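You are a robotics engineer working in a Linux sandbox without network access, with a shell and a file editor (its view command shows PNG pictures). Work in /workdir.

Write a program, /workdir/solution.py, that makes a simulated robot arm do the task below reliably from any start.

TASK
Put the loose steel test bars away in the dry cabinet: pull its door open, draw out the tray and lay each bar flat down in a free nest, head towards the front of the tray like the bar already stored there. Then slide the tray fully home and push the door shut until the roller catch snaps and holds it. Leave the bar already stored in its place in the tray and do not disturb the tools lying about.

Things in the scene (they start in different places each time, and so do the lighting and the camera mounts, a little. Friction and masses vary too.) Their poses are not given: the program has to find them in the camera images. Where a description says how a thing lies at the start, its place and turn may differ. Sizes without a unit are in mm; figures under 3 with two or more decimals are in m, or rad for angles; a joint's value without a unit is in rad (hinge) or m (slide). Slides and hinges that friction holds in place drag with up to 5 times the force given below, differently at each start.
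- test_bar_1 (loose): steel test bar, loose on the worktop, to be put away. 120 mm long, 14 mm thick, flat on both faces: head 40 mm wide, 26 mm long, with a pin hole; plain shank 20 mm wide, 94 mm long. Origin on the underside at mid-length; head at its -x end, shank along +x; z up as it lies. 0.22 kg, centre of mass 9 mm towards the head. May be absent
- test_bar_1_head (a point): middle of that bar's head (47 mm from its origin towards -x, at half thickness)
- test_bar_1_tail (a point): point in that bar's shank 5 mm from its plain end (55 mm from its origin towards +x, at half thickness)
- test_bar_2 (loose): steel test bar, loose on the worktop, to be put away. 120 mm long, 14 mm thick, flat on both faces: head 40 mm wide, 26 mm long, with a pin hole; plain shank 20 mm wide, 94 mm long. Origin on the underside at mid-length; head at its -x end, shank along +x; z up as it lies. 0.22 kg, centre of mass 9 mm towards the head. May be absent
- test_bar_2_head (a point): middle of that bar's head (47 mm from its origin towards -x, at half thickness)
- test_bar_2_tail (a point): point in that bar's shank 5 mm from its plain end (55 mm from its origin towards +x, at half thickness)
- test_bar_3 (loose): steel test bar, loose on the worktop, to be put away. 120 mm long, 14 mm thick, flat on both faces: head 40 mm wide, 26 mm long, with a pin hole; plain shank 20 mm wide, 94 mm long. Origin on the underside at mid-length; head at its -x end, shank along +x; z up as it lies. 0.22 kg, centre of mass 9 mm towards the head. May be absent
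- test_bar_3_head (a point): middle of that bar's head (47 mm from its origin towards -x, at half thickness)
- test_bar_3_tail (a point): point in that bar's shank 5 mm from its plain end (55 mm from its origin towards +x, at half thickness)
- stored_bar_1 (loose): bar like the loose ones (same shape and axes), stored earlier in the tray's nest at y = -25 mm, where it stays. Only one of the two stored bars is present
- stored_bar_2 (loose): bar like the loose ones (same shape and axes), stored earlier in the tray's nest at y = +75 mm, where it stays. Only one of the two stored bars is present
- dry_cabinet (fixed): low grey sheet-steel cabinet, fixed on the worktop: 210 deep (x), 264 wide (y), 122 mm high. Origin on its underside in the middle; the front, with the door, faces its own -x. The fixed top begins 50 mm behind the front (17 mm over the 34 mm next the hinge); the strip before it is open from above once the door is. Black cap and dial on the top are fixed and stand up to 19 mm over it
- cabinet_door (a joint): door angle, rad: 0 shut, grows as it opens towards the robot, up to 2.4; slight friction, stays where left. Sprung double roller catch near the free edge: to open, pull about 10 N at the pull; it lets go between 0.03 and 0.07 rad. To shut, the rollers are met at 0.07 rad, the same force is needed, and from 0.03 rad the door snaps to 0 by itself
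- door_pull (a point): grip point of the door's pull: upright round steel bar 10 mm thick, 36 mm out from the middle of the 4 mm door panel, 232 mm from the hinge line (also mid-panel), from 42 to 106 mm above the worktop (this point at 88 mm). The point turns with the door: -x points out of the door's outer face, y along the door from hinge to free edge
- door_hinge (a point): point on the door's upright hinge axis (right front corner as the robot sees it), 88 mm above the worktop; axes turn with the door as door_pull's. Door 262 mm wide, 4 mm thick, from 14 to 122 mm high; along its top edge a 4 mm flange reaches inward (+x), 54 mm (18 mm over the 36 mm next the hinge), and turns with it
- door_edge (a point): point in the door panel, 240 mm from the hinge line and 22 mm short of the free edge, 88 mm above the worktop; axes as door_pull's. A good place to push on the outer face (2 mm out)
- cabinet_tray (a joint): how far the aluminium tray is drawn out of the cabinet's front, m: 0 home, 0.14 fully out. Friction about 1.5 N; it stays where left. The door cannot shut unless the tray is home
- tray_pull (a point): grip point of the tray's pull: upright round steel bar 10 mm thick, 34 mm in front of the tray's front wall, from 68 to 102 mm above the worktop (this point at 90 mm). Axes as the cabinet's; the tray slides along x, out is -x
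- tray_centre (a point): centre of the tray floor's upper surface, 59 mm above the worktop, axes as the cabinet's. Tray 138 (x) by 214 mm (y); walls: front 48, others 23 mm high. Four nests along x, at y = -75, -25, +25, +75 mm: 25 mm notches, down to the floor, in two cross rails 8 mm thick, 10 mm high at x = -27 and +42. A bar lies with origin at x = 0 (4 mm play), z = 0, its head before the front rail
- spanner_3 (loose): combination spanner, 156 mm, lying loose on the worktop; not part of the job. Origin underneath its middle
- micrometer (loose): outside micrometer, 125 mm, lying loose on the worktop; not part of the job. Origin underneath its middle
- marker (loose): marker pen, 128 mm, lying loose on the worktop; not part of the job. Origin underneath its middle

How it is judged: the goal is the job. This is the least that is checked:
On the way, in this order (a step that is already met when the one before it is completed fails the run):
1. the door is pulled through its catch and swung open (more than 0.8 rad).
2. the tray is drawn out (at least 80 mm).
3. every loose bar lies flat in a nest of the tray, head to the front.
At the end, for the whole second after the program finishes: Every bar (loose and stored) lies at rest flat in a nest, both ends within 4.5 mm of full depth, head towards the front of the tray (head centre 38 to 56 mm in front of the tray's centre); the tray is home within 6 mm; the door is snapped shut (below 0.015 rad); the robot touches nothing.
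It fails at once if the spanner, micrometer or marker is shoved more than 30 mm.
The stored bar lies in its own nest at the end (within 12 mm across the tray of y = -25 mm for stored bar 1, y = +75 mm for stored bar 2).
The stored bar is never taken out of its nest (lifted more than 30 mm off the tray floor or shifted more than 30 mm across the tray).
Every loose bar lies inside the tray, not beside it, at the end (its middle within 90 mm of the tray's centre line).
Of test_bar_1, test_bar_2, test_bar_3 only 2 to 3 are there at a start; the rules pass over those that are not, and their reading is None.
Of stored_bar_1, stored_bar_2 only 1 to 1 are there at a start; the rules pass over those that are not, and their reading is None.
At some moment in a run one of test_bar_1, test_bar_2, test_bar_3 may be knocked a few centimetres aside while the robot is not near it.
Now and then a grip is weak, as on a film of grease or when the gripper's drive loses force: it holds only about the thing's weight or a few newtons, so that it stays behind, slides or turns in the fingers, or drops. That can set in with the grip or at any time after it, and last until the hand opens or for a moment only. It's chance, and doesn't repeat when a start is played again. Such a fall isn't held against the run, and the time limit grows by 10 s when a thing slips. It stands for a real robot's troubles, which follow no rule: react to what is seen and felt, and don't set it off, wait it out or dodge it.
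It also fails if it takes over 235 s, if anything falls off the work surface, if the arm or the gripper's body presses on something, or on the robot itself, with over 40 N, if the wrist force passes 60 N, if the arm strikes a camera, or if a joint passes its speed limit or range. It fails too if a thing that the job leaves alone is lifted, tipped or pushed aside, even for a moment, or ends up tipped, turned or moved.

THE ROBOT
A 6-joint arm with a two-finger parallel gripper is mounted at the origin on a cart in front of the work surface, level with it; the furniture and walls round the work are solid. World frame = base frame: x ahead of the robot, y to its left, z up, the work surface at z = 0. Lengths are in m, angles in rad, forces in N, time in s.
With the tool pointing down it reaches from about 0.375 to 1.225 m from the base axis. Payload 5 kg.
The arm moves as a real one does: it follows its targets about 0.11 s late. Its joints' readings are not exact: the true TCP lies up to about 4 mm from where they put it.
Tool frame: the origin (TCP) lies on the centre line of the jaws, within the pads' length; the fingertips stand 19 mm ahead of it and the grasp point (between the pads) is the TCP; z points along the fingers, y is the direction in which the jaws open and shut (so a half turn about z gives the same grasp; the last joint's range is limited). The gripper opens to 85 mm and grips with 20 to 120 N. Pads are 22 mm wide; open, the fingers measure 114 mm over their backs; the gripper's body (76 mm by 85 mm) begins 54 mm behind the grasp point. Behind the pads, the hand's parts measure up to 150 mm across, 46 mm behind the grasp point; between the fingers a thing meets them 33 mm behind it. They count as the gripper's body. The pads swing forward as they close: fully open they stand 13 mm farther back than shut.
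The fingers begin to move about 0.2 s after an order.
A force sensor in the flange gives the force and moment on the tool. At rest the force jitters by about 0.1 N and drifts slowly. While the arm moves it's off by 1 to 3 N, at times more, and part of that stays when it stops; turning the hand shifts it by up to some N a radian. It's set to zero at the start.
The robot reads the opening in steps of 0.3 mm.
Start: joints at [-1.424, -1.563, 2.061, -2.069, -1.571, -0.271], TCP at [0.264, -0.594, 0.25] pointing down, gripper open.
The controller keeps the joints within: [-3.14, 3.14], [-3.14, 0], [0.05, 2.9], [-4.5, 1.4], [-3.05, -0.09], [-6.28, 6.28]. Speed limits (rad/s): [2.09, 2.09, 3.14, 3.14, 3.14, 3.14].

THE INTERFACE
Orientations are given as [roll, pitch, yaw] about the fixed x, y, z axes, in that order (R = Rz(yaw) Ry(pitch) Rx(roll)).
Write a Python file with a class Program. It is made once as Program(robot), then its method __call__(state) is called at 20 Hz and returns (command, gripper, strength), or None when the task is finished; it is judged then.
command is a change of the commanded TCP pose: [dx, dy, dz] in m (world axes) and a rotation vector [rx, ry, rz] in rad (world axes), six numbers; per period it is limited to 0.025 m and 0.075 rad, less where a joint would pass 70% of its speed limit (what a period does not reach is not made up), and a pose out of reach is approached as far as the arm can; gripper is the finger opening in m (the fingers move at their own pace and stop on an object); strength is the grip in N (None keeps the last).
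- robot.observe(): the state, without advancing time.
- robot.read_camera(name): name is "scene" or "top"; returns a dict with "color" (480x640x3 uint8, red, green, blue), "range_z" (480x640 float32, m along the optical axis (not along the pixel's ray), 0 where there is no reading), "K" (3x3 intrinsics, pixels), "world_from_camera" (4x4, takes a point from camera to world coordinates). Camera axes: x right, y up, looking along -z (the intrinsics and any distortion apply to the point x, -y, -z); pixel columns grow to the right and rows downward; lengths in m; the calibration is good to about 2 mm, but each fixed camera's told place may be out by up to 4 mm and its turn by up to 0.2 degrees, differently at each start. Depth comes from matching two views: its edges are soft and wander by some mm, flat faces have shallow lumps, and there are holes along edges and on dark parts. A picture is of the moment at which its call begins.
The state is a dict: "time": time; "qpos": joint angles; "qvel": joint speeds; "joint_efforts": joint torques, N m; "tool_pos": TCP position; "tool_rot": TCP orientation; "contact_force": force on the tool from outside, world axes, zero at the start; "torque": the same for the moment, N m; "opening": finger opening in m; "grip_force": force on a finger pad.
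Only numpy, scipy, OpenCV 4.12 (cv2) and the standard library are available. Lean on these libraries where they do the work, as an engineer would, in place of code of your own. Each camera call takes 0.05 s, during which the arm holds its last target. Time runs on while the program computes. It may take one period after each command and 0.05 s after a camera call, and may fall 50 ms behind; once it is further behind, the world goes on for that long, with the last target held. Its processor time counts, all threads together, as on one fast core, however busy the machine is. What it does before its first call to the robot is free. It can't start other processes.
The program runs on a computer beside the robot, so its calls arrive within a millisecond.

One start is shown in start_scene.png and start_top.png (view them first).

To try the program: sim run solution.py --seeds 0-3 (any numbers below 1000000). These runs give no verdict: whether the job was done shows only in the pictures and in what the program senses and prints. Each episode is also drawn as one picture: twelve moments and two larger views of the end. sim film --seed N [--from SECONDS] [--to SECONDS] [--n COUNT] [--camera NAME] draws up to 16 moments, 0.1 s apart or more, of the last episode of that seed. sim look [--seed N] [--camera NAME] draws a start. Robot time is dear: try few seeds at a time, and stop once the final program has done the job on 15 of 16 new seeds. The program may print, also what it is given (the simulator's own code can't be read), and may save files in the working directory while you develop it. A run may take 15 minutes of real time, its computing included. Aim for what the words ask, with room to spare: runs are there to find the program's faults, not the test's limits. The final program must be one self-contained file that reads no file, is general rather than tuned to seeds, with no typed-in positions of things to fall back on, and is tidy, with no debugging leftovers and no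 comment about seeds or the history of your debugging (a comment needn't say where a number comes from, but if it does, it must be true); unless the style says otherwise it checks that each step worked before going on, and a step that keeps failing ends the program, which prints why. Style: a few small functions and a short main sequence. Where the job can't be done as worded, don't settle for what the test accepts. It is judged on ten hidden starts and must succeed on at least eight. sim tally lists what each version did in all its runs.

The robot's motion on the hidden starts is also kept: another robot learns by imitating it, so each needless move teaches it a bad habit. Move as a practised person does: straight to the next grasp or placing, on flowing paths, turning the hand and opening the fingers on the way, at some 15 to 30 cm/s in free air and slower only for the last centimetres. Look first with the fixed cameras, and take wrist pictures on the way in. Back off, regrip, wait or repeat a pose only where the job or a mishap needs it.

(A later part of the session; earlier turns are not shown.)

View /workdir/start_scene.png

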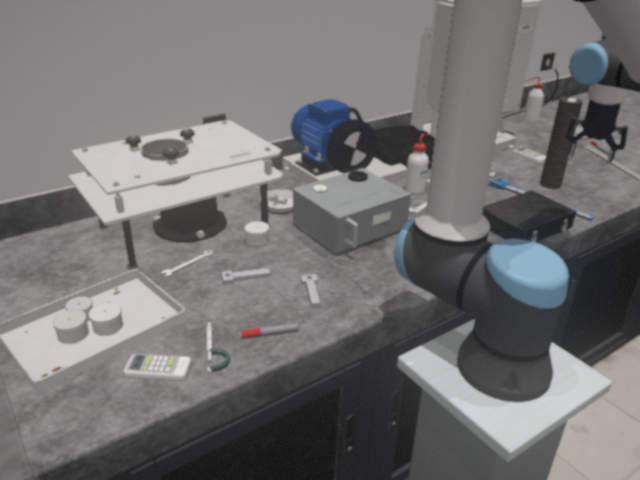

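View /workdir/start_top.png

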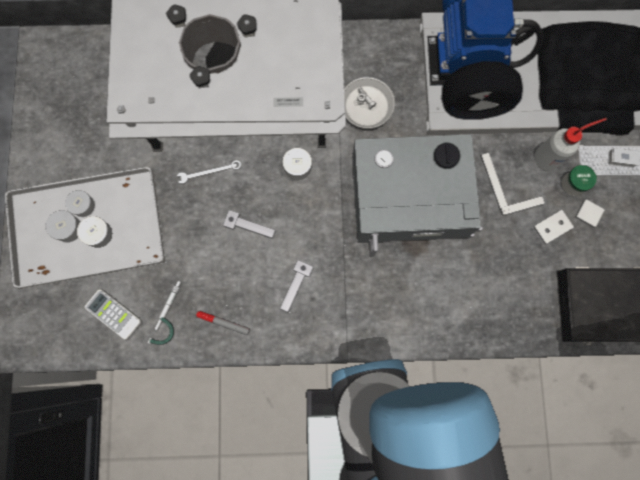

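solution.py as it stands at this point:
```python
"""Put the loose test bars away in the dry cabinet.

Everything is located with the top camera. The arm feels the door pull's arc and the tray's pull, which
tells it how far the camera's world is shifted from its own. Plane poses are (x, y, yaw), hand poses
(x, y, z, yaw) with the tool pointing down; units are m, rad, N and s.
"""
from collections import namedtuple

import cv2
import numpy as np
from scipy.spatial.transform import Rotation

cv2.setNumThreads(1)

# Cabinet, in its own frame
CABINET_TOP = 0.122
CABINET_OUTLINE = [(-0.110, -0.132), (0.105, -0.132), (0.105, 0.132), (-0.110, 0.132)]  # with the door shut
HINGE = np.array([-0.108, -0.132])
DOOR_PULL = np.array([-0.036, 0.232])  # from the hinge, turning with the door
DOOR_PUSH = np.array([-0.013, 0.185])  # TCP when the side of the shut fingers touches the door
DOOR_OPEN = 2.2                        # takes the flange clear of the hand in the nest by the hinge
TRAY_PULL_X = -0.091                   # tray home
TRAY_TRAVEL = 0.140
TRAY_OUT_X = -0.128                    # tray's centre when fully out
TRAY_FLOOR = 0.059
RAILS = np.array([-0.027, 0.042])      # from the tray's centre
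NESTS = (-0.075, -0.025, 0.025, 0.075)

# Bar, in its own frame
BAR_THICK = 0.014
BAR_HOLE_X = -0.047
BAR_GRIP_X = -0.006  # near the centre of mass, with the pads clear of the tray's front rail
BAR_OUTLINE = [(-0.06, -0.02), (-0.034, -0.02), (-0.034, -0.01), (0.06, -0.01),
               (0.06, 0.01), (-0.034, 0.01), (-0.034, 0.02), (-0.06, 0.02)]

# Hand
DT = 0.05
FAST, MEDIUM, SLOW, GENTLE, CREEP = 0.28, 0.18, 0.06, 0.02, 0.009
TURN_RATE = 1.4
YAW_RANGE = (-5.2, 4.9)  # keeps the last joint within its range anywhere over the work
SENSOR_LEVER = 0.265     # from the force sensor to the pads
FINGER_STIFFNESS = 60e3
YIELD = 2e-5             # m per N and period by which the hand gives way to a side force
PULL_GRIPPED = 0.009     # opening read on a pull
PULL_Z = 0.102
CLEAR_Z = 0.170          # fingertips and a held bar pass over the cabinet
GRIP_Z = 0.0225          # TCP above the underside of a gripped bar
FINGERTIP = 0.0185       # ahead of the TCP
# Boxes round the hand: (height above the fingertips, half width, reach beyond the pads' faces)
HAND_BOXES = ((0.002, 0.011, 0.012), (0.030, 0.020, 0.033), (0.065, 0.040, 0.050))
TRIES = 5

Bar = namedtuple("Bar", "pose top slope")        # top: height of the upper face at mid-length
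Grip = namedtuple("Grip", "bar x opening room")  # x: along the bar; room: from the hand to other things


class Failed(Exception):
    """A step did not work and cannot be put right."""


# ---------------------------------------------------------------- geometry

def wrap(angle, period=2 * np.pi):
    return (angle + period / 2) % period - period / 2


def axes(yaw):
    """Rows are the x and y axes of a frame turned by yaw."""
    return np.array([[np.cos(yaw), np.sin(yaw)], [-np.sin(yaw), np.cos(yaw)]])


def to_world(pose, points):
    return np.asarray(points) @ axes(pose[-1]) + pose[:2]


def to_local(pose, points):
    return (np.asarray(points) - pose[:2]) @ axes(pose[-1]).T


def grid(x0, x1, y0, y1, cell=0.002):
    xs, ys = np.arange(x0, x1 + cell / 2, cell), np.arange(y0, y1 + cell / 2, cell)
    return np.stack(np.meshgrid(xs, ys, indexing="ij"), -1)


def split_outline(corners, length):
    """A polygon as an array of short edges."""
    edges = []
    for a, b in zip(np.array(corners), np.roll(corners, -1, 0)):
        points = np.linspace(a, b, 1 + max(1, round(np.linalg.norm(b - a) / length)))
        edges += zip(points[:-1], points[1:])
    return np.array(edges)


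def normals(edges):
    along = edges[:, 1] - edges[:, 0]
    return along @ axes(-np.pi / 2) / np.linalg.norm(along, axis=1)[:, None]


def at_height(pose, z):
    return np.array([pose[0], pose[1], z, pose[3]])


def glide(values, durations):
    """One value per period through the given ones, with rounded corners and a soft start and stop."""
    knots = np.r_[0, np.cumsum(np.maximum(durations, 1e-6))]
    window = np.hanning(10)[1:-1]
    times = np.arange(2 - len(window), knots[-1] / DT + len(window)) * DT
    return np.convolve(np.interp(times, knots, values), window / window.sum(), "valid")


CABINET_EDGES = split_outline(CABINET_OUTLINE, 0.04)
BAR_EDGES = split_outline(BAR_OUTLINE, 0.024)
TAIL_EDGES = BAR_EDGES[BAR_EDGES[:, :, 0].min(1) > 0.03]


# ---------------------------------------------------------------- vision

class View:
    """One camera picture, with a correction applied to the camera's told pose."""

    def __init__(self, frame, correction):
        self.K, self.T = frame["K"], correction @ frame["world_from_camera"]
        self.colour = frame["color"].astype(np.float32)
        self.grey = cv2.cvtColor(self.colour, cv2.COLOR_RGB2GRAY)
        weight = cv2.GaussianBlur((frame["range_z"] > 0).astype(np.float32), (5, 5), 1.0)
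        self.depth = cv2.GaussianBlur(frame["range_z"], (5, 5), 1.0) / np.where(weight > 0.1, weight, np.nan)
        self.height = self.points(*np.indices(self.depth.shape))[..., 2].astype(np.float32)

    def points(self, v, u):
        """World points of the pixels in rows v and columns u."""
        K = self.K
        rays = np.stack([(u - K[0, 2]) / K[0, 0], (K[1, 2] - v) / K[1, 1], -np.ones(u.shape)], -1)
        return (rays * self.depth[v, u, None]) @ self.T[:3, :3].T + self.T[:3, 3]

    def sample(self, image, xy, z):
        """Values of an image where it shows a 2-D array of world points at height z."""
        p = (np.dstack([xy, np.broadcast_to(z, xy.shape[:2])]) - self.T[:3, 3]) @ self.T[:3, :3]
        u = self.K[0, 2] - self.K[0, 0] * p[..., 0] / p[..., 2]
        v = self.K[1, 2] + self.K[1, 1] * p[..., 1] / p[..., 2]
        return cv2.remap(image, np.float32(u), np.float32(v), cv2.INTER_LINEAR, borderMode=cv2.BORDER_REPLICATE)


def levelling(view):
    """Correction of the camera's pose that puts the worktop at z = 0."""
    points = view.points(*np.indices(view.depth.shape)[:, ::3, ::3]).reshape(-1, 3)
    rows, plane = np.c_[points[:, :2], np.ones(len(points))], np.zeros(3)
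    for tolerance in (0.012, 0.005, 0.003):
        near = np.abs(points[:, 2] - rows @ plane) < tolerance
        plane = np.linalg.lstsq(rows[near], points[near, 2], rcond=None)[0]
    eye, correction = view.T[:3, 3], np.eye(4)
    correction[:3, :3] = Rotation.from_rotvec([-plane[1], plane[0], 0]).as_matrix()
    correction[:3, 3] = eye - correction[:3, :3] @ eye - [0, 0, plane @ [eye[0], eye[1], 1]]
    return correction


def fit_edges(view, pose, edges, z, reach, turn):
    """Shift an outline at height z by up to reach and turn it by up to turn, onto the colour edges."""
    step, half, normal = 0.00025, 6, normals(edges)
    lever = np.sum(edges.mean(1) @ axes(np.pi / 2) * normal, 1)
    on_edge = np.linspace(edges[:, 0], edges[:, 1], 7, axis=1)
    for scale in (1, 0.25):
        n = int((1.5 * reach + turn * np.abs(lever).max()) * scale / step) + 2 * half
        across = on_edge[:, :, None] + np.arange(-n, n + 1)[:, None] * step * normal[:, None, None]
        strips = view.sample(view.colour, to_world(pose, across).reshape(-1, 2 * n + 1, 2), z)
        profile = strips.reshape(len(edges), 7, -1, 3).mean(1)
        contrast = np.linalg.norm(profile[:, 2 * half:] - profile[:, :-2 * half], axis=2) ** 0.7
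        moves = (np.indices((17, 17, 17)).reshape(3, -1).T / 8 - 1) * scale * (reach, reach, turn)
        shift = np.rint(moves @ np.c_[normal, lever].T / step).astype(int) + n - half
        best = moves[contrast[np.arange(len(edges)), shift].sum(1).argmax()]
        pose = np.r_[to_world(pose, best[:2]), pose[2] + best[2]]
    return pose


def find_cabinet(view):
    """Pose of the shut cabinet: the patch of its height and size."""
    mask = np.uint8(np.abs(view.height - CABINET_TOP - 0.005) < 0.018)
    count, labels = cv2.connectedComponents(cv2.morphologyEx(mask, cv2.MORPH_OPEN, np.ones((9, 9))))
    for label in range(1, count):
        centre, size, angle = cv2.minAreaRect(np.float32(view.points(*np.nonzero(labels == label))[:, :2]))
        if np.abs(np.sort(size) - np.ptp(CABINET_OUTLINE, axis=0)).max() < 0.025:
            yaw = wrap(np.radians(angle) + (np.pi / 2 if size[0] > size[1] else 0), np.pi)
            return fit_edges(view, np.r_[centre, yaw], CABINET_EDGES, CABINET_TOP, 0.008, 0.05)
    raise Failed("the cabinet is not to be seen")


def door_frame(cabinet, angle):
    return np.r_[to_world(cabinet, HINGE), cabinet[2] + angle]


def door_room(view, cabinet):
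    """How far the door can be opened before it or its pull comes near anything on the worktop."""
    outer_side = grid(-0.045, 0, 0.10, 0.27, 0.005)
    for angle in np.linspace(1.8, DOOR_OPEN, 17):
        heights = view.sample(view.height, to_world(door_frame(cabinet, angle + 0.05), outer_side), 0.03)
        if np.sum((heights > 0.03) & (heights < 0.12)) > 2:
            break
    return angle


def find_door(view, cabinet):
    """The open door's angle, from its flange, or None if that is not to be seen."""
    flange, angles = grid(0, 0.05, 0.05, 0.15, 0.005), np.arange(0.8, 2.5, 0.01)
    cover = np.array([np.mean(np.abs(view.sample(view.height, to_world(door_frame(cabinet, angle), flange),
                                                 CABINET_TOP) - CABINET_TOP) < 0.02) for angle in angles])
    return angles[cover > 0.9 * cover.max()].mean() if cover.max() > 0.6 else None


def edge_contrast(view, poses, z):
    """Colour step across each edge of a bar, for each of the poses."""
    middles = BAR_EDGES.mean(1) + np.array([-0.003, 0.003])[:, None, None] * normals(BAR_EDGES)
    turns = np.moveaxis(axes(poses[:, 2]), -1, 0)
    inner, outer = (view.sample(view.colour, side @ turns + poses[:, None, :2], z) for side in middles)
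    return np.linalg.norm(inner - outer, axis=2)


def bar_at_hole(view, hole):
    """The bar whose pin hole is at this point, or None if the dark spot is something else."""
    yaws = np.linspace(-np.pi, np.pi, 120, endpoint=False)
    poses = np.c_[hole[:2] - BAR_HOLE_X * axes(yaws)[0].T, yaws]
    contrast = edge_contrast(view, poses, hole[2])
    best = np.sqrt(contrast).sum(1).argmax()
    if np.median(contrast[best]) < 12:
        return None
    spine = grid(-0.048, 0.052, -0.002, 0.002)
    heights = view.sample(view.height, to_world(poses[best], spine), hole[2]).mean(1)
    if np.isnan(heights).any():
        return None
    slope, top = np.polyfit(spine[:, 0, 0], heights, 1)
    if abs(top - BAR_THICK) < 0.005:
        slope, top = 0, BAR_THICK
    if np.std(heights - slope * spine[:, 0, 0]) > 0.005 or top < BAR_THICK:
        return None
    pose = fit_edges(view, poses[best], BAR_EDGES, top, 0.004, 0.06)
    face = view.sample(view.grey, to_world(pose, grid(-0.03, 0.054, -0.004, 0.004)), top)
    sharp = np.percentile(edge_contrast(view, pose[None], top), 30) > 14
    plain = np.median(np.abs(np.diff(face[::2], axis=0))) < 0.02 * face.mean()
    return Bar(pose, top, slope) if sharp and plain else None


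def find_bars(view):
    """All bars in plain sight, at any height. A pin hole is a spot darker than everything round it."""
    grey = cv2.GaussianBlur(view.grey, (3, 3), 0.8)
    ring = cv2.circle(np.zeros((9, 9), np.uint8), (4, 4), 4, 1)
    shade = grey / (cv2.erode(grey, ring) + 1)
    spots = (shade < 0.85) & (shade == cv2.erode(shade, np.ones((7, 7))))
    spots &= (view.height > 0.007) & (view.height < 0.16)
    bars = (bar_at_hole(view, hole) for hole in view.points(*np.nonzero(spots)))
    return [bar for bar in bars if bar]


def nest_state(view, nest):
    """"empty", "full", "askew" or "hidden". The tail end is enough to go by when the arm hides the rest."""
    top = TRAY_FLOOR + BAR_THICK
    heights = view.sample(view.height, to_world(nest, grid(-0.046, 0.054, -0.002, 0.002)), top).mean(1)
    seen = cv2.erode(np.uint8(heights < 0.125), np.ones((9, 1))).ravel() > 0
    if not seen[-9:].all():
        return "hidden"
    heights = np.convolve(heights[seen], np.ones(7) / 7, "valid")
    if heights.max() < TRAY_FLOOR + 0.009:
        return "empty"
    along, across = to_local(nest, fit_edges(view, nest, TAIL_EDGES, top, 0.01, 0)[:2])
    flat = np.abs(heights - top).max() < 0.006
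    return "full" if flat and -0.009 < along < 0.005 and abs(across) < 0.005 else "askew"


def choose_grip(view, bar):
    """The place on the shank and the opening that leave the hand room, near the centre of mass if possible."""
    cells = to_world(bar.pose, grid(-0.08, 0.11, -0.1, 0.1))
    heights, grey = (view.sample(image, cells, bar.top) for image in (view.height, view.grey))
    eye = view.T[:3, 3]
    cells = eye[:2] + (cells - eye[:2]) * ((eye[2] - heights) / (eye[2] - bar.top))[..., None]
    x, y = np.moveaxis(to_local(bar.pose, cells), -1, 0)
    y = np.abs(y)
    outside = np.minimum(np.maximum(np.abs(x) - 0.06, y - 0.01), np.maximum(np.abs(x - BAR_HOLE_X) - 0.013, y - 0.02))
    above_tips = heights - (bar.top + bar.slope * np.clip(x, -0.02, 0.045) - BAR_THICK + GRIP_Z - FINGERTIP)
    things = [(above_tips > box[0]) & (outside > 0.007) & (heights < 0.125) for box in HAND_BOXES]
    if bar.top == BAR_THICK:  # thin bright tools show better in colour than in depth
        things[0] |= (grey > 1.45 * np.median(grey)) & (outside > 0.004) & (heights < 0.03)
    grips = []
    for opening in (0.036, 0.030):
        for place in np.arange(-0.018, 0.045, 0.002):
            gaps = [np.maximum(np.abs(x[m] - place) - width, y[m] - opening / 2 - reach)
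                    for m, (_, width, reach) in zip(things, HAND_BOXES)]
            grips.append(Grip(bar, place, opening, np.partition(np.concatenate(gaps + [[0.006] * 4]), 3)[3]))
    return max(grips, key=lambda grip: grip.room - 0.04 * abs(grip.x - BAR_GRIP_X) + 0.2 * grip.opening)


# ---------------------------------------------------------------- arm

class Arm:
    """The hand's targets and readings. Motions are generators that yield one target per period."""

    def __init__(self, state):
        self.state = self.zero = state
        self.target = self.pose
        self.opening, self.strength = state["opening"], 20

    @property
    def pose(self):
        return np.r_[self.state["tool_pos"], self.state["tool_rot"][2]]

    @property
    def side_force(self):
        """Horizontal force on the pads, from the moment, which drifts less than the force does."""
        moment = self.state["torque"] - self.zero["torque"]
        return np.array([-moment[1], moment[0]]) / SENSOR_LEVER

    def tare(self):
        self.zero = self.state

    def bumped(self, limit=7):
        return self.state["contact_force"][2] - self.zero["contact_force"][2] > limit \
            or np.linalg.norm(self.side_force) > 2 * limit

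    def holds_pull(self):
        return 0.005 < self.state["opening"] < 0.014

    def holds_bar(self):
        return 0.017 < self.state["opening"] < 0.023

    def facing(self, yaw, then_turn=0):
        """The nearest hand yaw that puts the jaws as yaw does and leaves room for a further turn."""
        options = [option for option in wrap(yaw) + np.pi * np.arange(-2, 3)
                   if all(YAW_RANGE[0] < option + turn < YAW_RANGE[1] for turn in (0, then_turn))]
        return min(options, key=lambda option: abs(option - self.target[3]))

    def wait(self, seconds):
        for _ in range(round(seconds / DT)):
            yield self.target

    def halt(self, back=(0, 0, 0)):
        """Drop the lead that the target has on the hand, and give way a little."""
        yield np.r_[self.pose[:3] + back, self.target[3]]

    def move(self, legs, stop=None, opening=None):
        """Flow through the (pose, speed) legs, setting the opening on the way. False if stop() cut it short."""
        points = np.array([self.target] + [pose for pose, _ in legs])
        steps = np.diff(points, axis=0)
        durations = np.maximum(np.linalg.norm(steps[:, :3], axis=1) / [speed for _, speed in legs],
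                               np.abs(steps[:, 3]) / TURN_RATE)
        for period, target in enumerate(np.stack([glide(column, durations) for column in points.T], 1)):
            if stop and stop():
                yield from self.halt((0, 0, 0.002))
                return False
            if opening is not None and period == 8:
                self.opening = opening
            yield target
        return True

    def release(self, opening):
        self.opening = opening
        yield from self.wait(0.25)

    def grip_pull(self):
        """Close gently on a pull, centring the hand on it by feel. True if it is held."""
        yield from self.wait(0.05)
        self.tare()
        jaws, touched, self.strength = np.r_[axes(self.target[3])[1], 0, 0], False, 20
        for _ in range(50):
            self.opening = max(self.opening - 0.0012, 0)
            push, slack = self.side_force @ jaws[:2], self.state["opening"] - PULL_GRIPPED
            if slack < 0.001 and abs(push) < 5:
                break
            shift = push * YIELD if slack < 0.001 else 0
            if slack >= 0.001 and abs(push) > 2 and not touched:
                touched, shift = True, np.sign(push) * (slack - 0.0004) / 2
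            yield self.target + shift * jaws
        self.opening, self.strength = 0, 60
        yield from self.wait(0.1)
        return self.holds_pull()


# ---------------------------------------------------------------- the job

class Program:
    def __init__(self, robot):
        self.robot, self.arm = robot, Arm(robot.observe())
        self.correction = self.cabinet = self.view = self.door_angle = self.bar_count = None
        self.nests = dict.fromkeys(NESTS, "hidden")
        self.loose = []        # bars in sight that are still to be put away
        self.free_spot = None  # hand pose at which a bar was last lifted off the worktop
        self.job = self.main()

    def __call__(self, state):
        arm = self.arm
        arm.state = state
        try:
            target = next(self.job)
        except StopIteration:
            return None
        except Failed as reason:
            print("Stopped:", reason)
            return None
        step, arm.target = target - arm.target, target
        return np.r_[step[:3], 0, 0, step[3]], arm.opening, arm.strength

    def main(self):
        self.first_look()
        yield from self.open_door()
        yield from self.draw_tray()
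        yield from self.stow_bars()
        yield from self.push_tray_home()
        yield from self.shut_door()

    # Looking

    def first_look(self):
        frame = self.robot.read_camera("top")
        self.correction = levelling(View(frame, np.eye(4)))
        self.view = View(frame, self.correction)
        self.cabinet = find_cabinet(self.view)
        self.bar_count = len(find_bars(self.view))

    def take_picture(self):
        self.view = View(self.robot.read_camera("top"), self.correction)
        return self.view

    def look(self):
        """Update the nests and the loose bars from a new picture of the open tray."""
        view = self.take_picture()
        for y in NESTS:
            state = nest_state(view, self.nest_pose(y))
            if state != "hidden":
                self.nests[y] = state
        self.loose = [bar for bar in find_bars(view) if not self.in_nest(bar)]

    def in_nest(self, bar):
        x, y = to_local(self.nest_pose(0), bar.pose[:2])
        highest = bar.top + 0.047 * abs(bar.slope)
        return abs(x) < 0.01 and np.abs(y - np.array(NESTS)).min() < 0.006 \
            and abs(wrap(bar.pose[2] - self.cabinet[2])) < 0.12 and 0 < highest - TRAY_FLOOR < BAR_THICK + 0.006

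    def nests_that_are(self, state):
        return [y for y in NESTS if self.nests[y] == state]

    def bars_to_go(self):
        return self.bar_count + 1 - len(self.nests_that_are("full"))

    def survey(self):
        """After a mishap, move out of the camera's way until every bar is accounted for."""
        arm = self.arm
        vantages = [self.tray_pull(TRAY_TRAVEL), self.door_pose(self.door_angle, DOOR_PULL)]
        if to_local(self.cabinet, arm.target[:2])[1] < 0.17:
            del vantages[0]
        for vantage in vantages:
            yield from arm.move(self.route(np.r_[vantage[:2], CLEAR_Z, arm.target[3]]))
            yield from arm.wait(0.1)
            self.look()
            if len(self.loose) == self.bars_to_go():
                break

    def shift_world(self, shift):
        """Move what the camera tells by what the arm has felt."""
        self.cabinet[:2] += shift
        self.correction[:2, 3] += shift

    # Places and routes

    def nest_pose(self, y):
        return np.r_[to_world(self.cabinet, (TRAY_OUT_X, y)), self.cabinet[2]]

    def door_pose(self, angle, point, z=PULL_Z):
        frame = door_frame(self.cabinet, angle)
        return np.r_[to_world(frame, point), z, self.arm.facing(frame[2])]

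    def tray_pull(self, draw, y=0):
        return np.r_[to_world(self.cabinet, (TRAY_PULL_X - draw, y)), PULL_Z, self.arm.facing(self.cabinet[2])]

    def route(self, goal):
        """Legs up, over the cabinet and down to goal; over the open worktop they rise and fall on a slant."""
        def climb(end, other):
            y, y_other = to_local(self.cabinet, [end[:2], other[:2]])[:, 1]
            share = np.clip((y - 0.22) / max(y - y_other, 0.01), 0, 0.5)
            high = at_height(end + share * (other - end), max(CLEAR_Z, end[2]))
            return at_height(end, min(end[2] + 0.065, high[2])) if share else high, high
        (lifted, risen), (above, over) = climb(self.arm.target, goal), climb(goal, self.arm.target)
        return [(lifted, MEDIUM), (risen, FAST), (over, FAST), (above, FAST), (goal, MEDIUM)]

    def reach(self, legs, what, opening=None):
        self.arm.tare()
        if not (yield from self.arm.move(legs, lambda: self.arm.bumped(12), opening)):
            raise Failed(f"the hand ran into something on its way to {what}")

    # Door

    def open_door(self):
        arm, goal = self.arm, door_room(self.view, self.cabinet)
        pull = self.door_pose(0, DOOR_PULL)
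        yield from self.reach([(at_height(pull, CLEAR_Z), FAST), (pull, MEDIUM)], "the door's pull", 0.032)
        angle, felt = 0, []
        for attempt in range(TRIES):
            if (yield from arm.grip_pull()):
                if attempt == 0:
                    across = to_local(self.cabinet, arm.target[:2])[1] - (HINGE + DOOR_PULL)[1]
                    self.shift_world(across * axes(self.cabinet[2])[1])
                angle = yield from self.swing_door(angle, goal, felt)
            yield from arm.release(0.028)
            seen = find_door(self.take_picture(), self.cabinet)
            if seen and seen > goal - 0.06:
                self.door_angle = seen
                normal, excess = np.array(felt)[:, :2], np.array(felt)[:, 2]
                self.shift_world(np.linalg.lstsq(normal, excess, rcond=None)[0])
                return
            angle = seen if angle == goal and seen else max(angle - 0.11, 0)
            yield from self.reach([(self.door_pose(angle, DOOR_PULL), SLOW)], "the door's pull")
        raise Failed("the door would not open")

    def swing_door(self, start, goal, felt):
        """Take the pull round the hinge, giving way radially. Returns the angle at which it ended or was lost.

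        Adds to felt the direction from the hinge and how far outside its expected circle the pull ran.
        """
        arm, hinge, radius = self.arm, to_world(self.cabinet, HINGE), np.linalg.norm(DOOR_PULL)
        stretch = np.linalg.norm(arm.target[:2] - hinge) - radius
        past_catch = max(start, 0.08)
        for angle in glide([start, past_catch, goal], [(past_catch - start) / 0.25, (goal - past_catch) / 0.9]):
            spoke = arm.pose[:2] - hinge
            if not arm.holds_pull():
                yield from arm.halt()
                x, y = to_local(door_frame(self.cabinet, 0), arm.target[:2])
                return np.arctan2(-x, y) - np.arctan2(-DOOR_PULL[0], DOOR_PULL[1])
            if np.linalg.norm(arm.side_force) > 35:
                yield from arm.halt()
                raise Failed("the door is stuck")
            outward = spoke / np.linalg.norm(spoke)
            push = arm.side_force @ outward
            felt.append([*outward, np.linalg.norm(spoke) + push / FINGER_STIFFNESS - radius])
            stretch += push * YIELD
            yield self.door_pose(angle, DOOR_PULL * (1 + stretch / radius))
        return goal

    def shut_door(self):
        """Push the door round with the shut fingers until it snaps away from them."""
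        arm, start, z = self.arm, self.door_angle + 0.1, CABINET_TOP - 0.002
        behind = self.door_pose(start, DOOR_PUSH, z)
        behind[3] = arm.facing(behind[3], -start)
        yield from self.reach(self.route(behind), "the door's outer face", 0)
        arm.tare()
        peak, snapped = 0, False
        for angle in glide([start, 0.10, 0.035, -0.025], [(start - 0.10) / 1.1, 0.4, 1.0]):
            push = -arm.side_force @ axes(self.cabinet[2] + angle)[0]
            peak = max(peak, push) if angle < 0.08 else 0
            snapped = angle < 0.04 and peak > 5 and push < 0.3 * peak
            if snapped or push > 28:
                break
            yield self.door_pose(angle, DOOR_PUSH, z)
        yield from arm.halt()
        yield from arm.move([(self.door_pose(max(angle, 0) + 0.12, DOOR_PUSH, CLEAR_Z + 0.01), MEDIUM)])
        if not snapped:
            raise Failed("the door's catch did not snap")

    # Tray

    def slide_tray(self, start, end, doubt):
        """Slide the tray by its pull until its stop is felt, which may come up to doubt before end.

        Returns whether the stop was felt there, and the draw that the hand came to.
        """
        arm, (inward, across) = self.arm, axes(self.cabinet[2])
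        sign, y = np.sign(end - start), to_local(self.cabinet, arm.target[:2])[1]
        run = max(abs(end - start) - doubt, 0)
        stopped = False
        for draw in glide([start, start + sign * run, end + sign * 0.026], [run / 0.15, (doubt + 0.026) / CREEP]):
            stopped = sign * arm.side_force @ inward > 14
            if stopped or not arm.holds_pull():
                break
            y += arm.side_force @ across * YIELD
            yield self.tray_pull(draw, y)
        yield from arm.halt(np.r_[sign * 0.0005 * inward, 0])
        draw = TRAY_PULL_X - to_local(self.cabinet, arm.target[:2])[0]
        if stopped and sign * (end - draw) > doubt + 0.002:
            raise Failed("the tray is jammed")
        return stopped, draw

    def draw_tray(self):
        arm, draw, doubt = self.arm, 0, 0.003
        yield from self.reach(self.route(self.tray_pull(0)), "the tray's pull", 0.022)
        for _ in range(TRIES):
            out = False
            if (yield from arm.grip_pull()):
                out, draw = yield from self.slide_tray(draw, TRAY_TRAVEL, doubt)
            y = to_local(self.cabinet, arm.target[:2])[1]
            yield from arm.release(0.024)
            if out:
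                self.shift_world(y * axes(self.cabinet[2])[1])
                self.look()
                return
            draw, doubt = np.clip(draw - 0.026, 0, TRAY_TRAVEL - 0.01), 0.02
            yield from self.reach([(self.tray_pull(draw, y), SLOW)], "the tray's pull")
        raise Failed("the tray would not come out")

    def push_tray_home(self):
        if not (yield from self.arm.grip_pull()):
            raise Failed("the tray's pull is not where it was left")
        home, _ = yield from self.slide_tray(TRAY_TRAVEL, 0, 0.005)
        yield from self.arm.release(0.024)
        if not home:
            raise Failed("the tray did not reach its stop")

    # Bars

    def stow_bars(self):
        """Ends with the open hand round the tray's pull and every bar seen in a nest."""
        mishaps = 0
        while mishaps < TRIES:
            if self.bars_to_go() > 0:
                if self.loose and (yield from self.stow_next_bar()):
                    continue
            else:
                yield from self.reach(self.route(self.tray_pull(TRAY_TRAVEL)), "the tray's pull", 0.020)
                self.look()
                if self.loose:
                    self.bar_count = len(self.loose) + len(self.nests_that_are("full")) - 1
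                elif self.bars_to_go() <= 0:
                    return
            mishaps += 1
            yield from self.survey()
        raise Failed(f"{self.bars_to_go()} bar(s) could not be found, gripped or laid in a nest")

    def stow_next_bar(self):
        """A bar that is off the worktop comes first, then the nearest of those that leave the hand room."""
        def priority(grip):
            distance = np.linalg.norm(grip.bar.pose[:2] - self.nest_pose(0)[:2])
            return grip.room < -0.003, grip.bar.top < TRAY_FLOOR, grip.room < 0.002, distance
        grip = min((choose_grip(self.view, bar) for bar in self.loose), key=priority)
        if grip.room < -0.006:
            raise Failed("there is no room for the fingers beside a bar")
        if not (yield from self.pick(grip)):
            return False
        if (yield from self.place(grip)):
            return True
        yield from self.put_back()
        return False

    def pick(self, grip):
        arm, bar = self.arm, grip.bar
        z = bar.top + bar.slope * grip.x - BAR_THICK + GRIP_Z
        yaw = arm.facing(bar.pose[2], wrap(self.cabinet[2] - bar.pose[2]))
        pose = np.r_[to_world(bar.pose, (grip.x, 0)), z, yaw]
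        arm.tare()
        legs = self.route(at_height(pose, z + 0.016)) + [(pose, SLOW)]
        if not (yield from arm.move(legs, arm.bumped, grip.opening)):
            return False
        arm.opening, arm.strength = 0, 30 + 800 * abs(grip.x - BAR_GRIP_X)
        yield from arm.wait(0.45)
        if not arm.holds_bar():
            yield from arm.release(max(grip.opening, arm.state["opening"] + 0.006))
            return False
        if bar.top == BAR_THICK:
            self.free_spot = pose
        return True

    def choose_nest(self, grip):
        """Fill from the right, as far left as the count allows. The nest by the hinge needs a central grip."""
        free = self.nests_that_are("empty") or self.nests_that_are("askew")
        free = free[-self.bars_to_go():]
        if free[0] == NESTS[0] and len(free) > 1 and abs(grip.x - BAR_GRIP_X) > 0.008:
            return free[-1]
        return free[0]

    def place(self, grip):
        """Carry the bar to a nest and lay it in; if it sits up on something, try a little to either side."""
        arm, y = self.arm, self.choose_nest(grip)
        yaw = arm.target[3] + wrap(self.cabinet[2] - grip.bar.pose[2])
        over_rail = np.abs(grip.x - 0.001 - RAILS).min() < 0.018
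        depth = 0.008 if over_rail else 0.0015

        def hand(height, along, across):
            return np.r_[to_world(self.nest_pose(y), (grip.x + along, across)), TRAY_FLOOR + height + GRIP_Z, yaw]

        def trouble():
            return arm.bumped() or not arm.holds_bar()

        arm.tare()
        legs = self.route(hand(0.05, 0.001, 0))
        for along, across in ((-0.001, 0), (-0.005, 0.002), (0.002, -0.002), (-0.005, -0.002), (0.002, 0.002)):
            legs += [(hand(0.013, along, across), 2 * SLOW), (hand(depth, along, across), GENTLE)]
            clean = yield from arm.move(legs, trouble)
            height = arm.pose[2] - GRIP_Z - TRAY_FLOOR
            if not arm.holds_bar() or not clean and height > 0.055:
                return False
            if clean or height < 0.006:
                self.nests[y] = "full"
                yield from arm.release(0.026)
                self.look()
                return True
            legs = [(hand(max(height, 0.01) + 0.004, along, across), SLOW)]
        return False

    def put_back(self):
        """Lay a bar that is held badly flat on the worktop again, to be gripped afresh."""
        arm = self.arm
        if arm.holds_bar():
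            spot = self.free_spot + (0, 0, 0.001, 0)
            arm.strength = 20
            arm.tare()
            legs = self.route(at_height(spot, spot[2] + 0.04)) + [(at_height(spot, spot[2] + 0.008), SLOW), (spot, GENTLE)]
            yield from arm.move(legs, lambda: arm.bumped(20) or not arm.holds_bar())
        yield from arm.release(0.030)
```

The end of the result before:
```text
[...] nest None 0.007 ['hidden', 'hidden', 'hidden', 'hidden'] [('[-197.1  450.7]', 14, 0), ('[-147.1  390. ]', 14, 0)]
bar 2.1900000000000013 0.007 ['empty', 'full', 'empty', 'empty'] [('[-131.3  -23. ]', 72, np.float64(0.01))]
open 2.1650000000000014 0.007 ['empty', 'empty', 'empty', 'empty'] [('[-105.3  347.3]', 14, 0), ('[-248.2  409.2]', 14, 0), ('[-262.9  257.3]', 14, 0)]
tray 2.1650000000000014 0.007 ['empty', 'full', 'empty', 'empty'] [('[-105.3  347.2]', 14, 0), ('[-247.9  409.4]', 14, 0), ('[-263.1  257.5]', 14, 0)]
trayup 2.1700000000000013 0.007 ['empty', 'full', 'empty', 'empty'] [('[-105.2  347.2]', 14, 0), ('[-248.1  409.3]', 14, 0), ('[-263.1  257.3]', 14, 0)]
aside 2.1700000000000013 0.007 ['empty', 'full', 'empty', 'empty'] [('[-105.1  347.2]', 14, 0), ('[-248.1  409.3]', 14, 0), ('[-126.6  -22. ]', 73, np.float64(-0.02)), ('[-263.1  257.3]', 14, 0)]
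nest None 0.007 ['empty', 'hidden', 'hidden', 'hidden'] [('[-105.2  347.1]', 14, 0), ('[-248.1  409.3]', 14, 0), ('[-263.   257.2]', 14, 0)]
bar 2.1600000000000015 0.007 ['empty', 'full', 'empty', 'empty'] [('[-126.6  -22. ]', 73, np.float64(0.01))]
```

```bash
cd /workdir; python3 - <<'E'
s=open('solution.py').read()
s=s.replace("    if heights.max() < TRAY_FLOOR + 0.009:\n","    if np.abs(heights - TRAY_FLOOR).max() < 0.009:\n")
open('solution.py','w').write(s)
E
cat > devtail.py <<'E'

import pickle, time, os, inspect
np.set_printoptions(precision=1,suppress=True,linewidth=200)
_P=Program
class _R:
    def __init__(s,r): s.r=r; s.pics=[]; s.t=0
    def observe(s): return s.r.observe()
    def read_camera(s,n):
        c=s.r.read_camera(n); s.pics.append((s.t,n,c)); return c
class Program(_P):
    def __init__(s,robot):
        s.log=[]; s.tag=''
        for n in 'open_door swing_door draw_tray slide_tray pick place put_back survey push_tray_home shut_door'.split(): setattr(s,n,s._w(n,getattr(s,n)))
        super().__init__(_R(robot))
    def _w(s,n,f):
        def g(*a):
            old=s.tag; s.tag=n; t=s.arm.state['time']
            r=yield from f(*a)
            x=''
            if n=='pick':
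                x='bar %s top %.0f x %.0f op %.0f room %.0f'%(a[0].bar.pose*[1e3,1e3,57.3],a[0].bar.top*1e3,a[0].x*1e3,a[0].opening*1e3,a[0].room*1e3)
                s.lastpick=a[0]
            if n=='place': x='z %.1f'%((s.arm.pose[2]-GRIP_Z-TRAY_FLOOR)*1e3)
            if n not in('draw_tray','push_tray_home'): print('%.1f-%.1f'%(t,s.arm.state['time']),n,r,x)
            s.tag=old
            return r
        return g
    def shift_world(s,d):
        print('   shift',d@axes(s.cabinet[2]).T*1e3); super().shift_world(d)
    def look(s):
        super().look(); print('   look',''.join(v[0] for v in s.nests.values()),s.bar_count,[str(b.pose*[1e3,1e3,57.3])+'@%.0f'%(b.top*1e3) for b in s.loose],
          [str(np.r_[to_local(s.nest_pose(y),fit_edges(s.view,s.nest_pose(y),TAIL_EDGES,.073,.01,0)[:2])*1e3]) for y in NESTS if nest_state(s.view,s.nest_pose(y))=='full'])
    def __call__(s,st):
        s.robot.t=st['time']
        r=super().__call__(st)
        s.log.append((s.tag,s.arm.target.copy(),s.arm.opening,st))
        if r is None:
            s.robot.read_camera('top'); s.robot.read_camera('scene')
            fn='data/r%d_%d.pkl'%(time.time()*1000,os.getpid())
            pickle.dump((s.log,s.robot.pics,s.cabinet,s.correction),open(fn,'wb')); print('saved',fn)
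        return r
E
cat > dev.sh <<'E'
cat solution.py devtail.py > dev.py; sim run dev.py --seeds $1 > dev.log 2>&1
python3 - <<'P'
import re,os
t=open('dev.log').read()
for blk in re.split(r'(?m)^(?=seed \d+:)',t):
    m=re.match(r'seed (\d+):.*?saved (\S+)',blk,re.S)
    if m: os.rename(m[2],f'data/run{m[1]}.pkl')
P
grep -v -e saved -e printed: dev.log | sed 's/peaks (.*): //'
E
bash dev.sh 0-3
```

```text
seed 0: stopped at 45.53 s: the arm or the gripper's body pressed on something with over 40 N (gripper body on cabinet_door_c3) (45.53 s)
  {'wrist_N': 42.24, 'joint_speed': 0.52}
       shift [0.  2.4]
    4.5-7.6 swing_door 2.2 
       shift [-1.1  0.5]
    0.0-7.8 open_door None 
    11.2-12.8 slide_tray (np.True_, np.float64(0.13966841092988316)) 
       shift [-0.  -0.6]
       look eeef 3 ['[590.  240.  170.8]@14', '[ 496.2  116.4 -159.3]@14', '[460.6 315.6 -26.4]@14'] ['[3.1 0.9]']
    13.1-17.2 pick True bar [ 496.2  116.4 -159.3] top 14 x -18 op 36 room 4
    17.2-22.4 place False z 10.0
    22.4-26.9 put_back None 
       look eeea 3 ['[590.1 240.  170.8]@14', '[ 497.   115.3 -159.4]@14', '[460.7 315.6 -26.4]@14'] []
       look eeea 3 ['[589.9 240.  170.8]@14', '[ 497.   115.  -159.5]@14', '[460.7 315.6 -26.2]@14'] []
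    26.9-30.4 survey None 
    30.4-34.0 pick True bar [ 497.   115.  -159.5] top 14 x -18 op 30 room 3
       look eefa 3 ['[590.  240.1 170.8]@14', '[460.7 315.6 -26.4]@14'] []
    34.0-38.1 place True z 7.9
    38.1-41.1 pick True bar [590.  240.1 170.8] top 14 x -6 op 36 room 6
seed 1: ran (72.7 s)
  {'wrist_N': 40.3, 'joint_speed': 0.6}
       shift [0.  0.9]
    4.8-7.8 swing_door 2.2 
       shift [3.1 0.6]
    0.0-8.1 open_door None 
    11.4-13.1 slide_tray (np.True_, np.float64(0.13961160103914788)) 
       shift [ 0.  -1.1]
       look eeea 3 ['[561.  270.8 173.3]@14', '[ 427.6  440.8 -145.5]@14', '[435.2 183.1 -81.9]@14'] []
    13.3-16.7 pick True bar [435.2 183.1 -81.9] top 14 x -6 op 36 room 6
    16.7-17.7 place False z 68.4
    17.7-17.9 put_back None 
       look eeea 3 ['[560.8 270.9 173.3]@14', '[ 427.5  440.9 -145.5]@14', '[440.3 170.8 -66.2]@14'] []
       look eeea 3 ['[560.8 270.8 173.2]@14', '[ 427.5  440.8 -145.5]@14', '[440.3 170.7 -66.3]@14'] []
    17.9-20.9 survey None 
    20.9-24.6 pick True bar [440.3 170.7 -66.3] top 14 x -6 op 36 room 6
       look feea 3 ['[560.8 270.8 173.3]@14', '[ 427.5  440.8 -145.2]@14'] []
    24.6-28.1 place True z 0.8
    28.1-28.3 pick False bar [560.8 270.8 173.3] top 14 x -6 op 36 room 6
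       look feea 3 ['[560.8 270.7 173.2]@14', '[ 427.5  440.8 -145.5]@14'] ['[1.9 0. ]']
    28.3-30.2 survey None 
    30.2-34.0 pick True bar [560.8 270.7 173.2] top 14 x -6 op 36 room 6
       look ffef 3 ['[ 402.   482.3 -148.8]@14'] ['[ 1.3 -3.1]']
    34.0-38.8 place True z 1.4
    38.8-42.7 pick True bar [ 402.   482.3 -148.8] top 14 x 10 op 36 room 6
    42.7-47.1 place False z 11.1
    47.1-51.4 put_back None 
       look ffef 3 ['[ 403.7  481.3 -148.9]@14'] ['[3.7 0. ]', '[3.1 4.4]', '[ 2.5 -2.8]']
    51.4-54.0 survey None 
    54.0-57.4 pick True bar [ 403.7  481.3 -148.9] top 14 x 10 op 36 room 6
       look ffff 3 [] []
    57.4-61.4 place True z 1.4
       look ffff 3 [] ['[3.7 0. ]', '[3.1 4.4]', '[4.1 2.8]', '[ 2.5 -2.8]']
    63.9-65.5 slide_tray (np.True_, np.float64(0.0025420911964657567)) 
    65.8-71.3 shut_door None 
seed 2: ran (41.0 s)
  {'wrist_N': 35.95, 'joint_speed': 0.53}
       shift [0.  4.1]
    4.5-7.6 swing_door 2.2 
       shift [0.3 0.7]
    0.0-7.8 open_door None 
    11.2-12.8 slide_tray (np.True_, np.float64(0.13964687034864184)) 
       shift [-0.  -0.6]
       look eeef 2 ['[575.9 283.9 -17.9]@14', '[424.8 348.   87.2]@14'] ['[2.8 0.9]']
    13.1-16.4 pick True bar [575.9 283.9 -17.9] top 14 x -6 op 36 room 6
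       look efef 2 ['[424.7 348.1  87.2]@14'] ['[2.5 0.9]']
    16.4-19.9 place True z 1.4
    19.9-23.4 pick True bar [424.7 348.1  87.2] top 14 x -6 op 36 room 6
       look effa 2 [] []
    23.4-27.0 place True z 1.4
       look efff 2 [] ['[2.2 0.6]', '[2.8 1.9]', '[2.8 0.9]']
    27.0-29.2 survey None 
       look efff 2 [] ['[2.2 0.6]', '[2.8 1.9]', '[2.8 0.9]']
    31.9-33.8 slide_tray (np.True_, np.float64(0.00033753974962338895)) 
    34.0-39.6 shut_door None 
seed 3: stopped at 36.60 s: the arm or the gripper's body pressed on something with over 40 N (gripper body on cabinet_door_c3) (36.6 s)
  {'wrist_N': 41.09, 'joint_speed': 0.5}
       shift [0.  1.3]
    4.5-7.5 swing_door 2.2 
       shift [1.2 0.4]
    0.0-7.8 open_door None 
    11.2-12.8 slide_tray (np.True_, np.float64(0.13960416353625152)) 
       shift [-0.  -1.2]
       look eeea 3 ['[564.2 348.8 153.4]@14', '[472.3 264.3 140.9]@14', '[438.  475.9  94. ]@14'] []
    13.1-16.2 pick True bar [472.3 264.3 140.9] top 14 x -6 op 36 room 6
    16.2-20.9 place False z 8.3
    20.9-25.1 put_back None 
       look eeea 3 ['[564.4 348.8 153.4]@14', '[473.3 264.9 141.1]@14', '[438.1 476.   94. ]@14'] []
       look eeea 3 ['[564.1 348.9 153.4]@14', '[473.  265.  141.2]@14', '[438.  475.9  94. ]@14'] []
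    25.1-28.9 survey None 
    28.9-32.8 pick True bar [473.  265.  141.2] top 14 x -6 op 36 room 6
seed 0 drawn, picture: /workdir/pics/film_21_0.png
seed 1 drawn, picture: /workdir/pics/film_21_1.png
seed 2 drawn, picture: /workdir/pics/film_21_2.png
seed 3 drawn, picture: /workdir/pics/film_21_3.png
4 run
```

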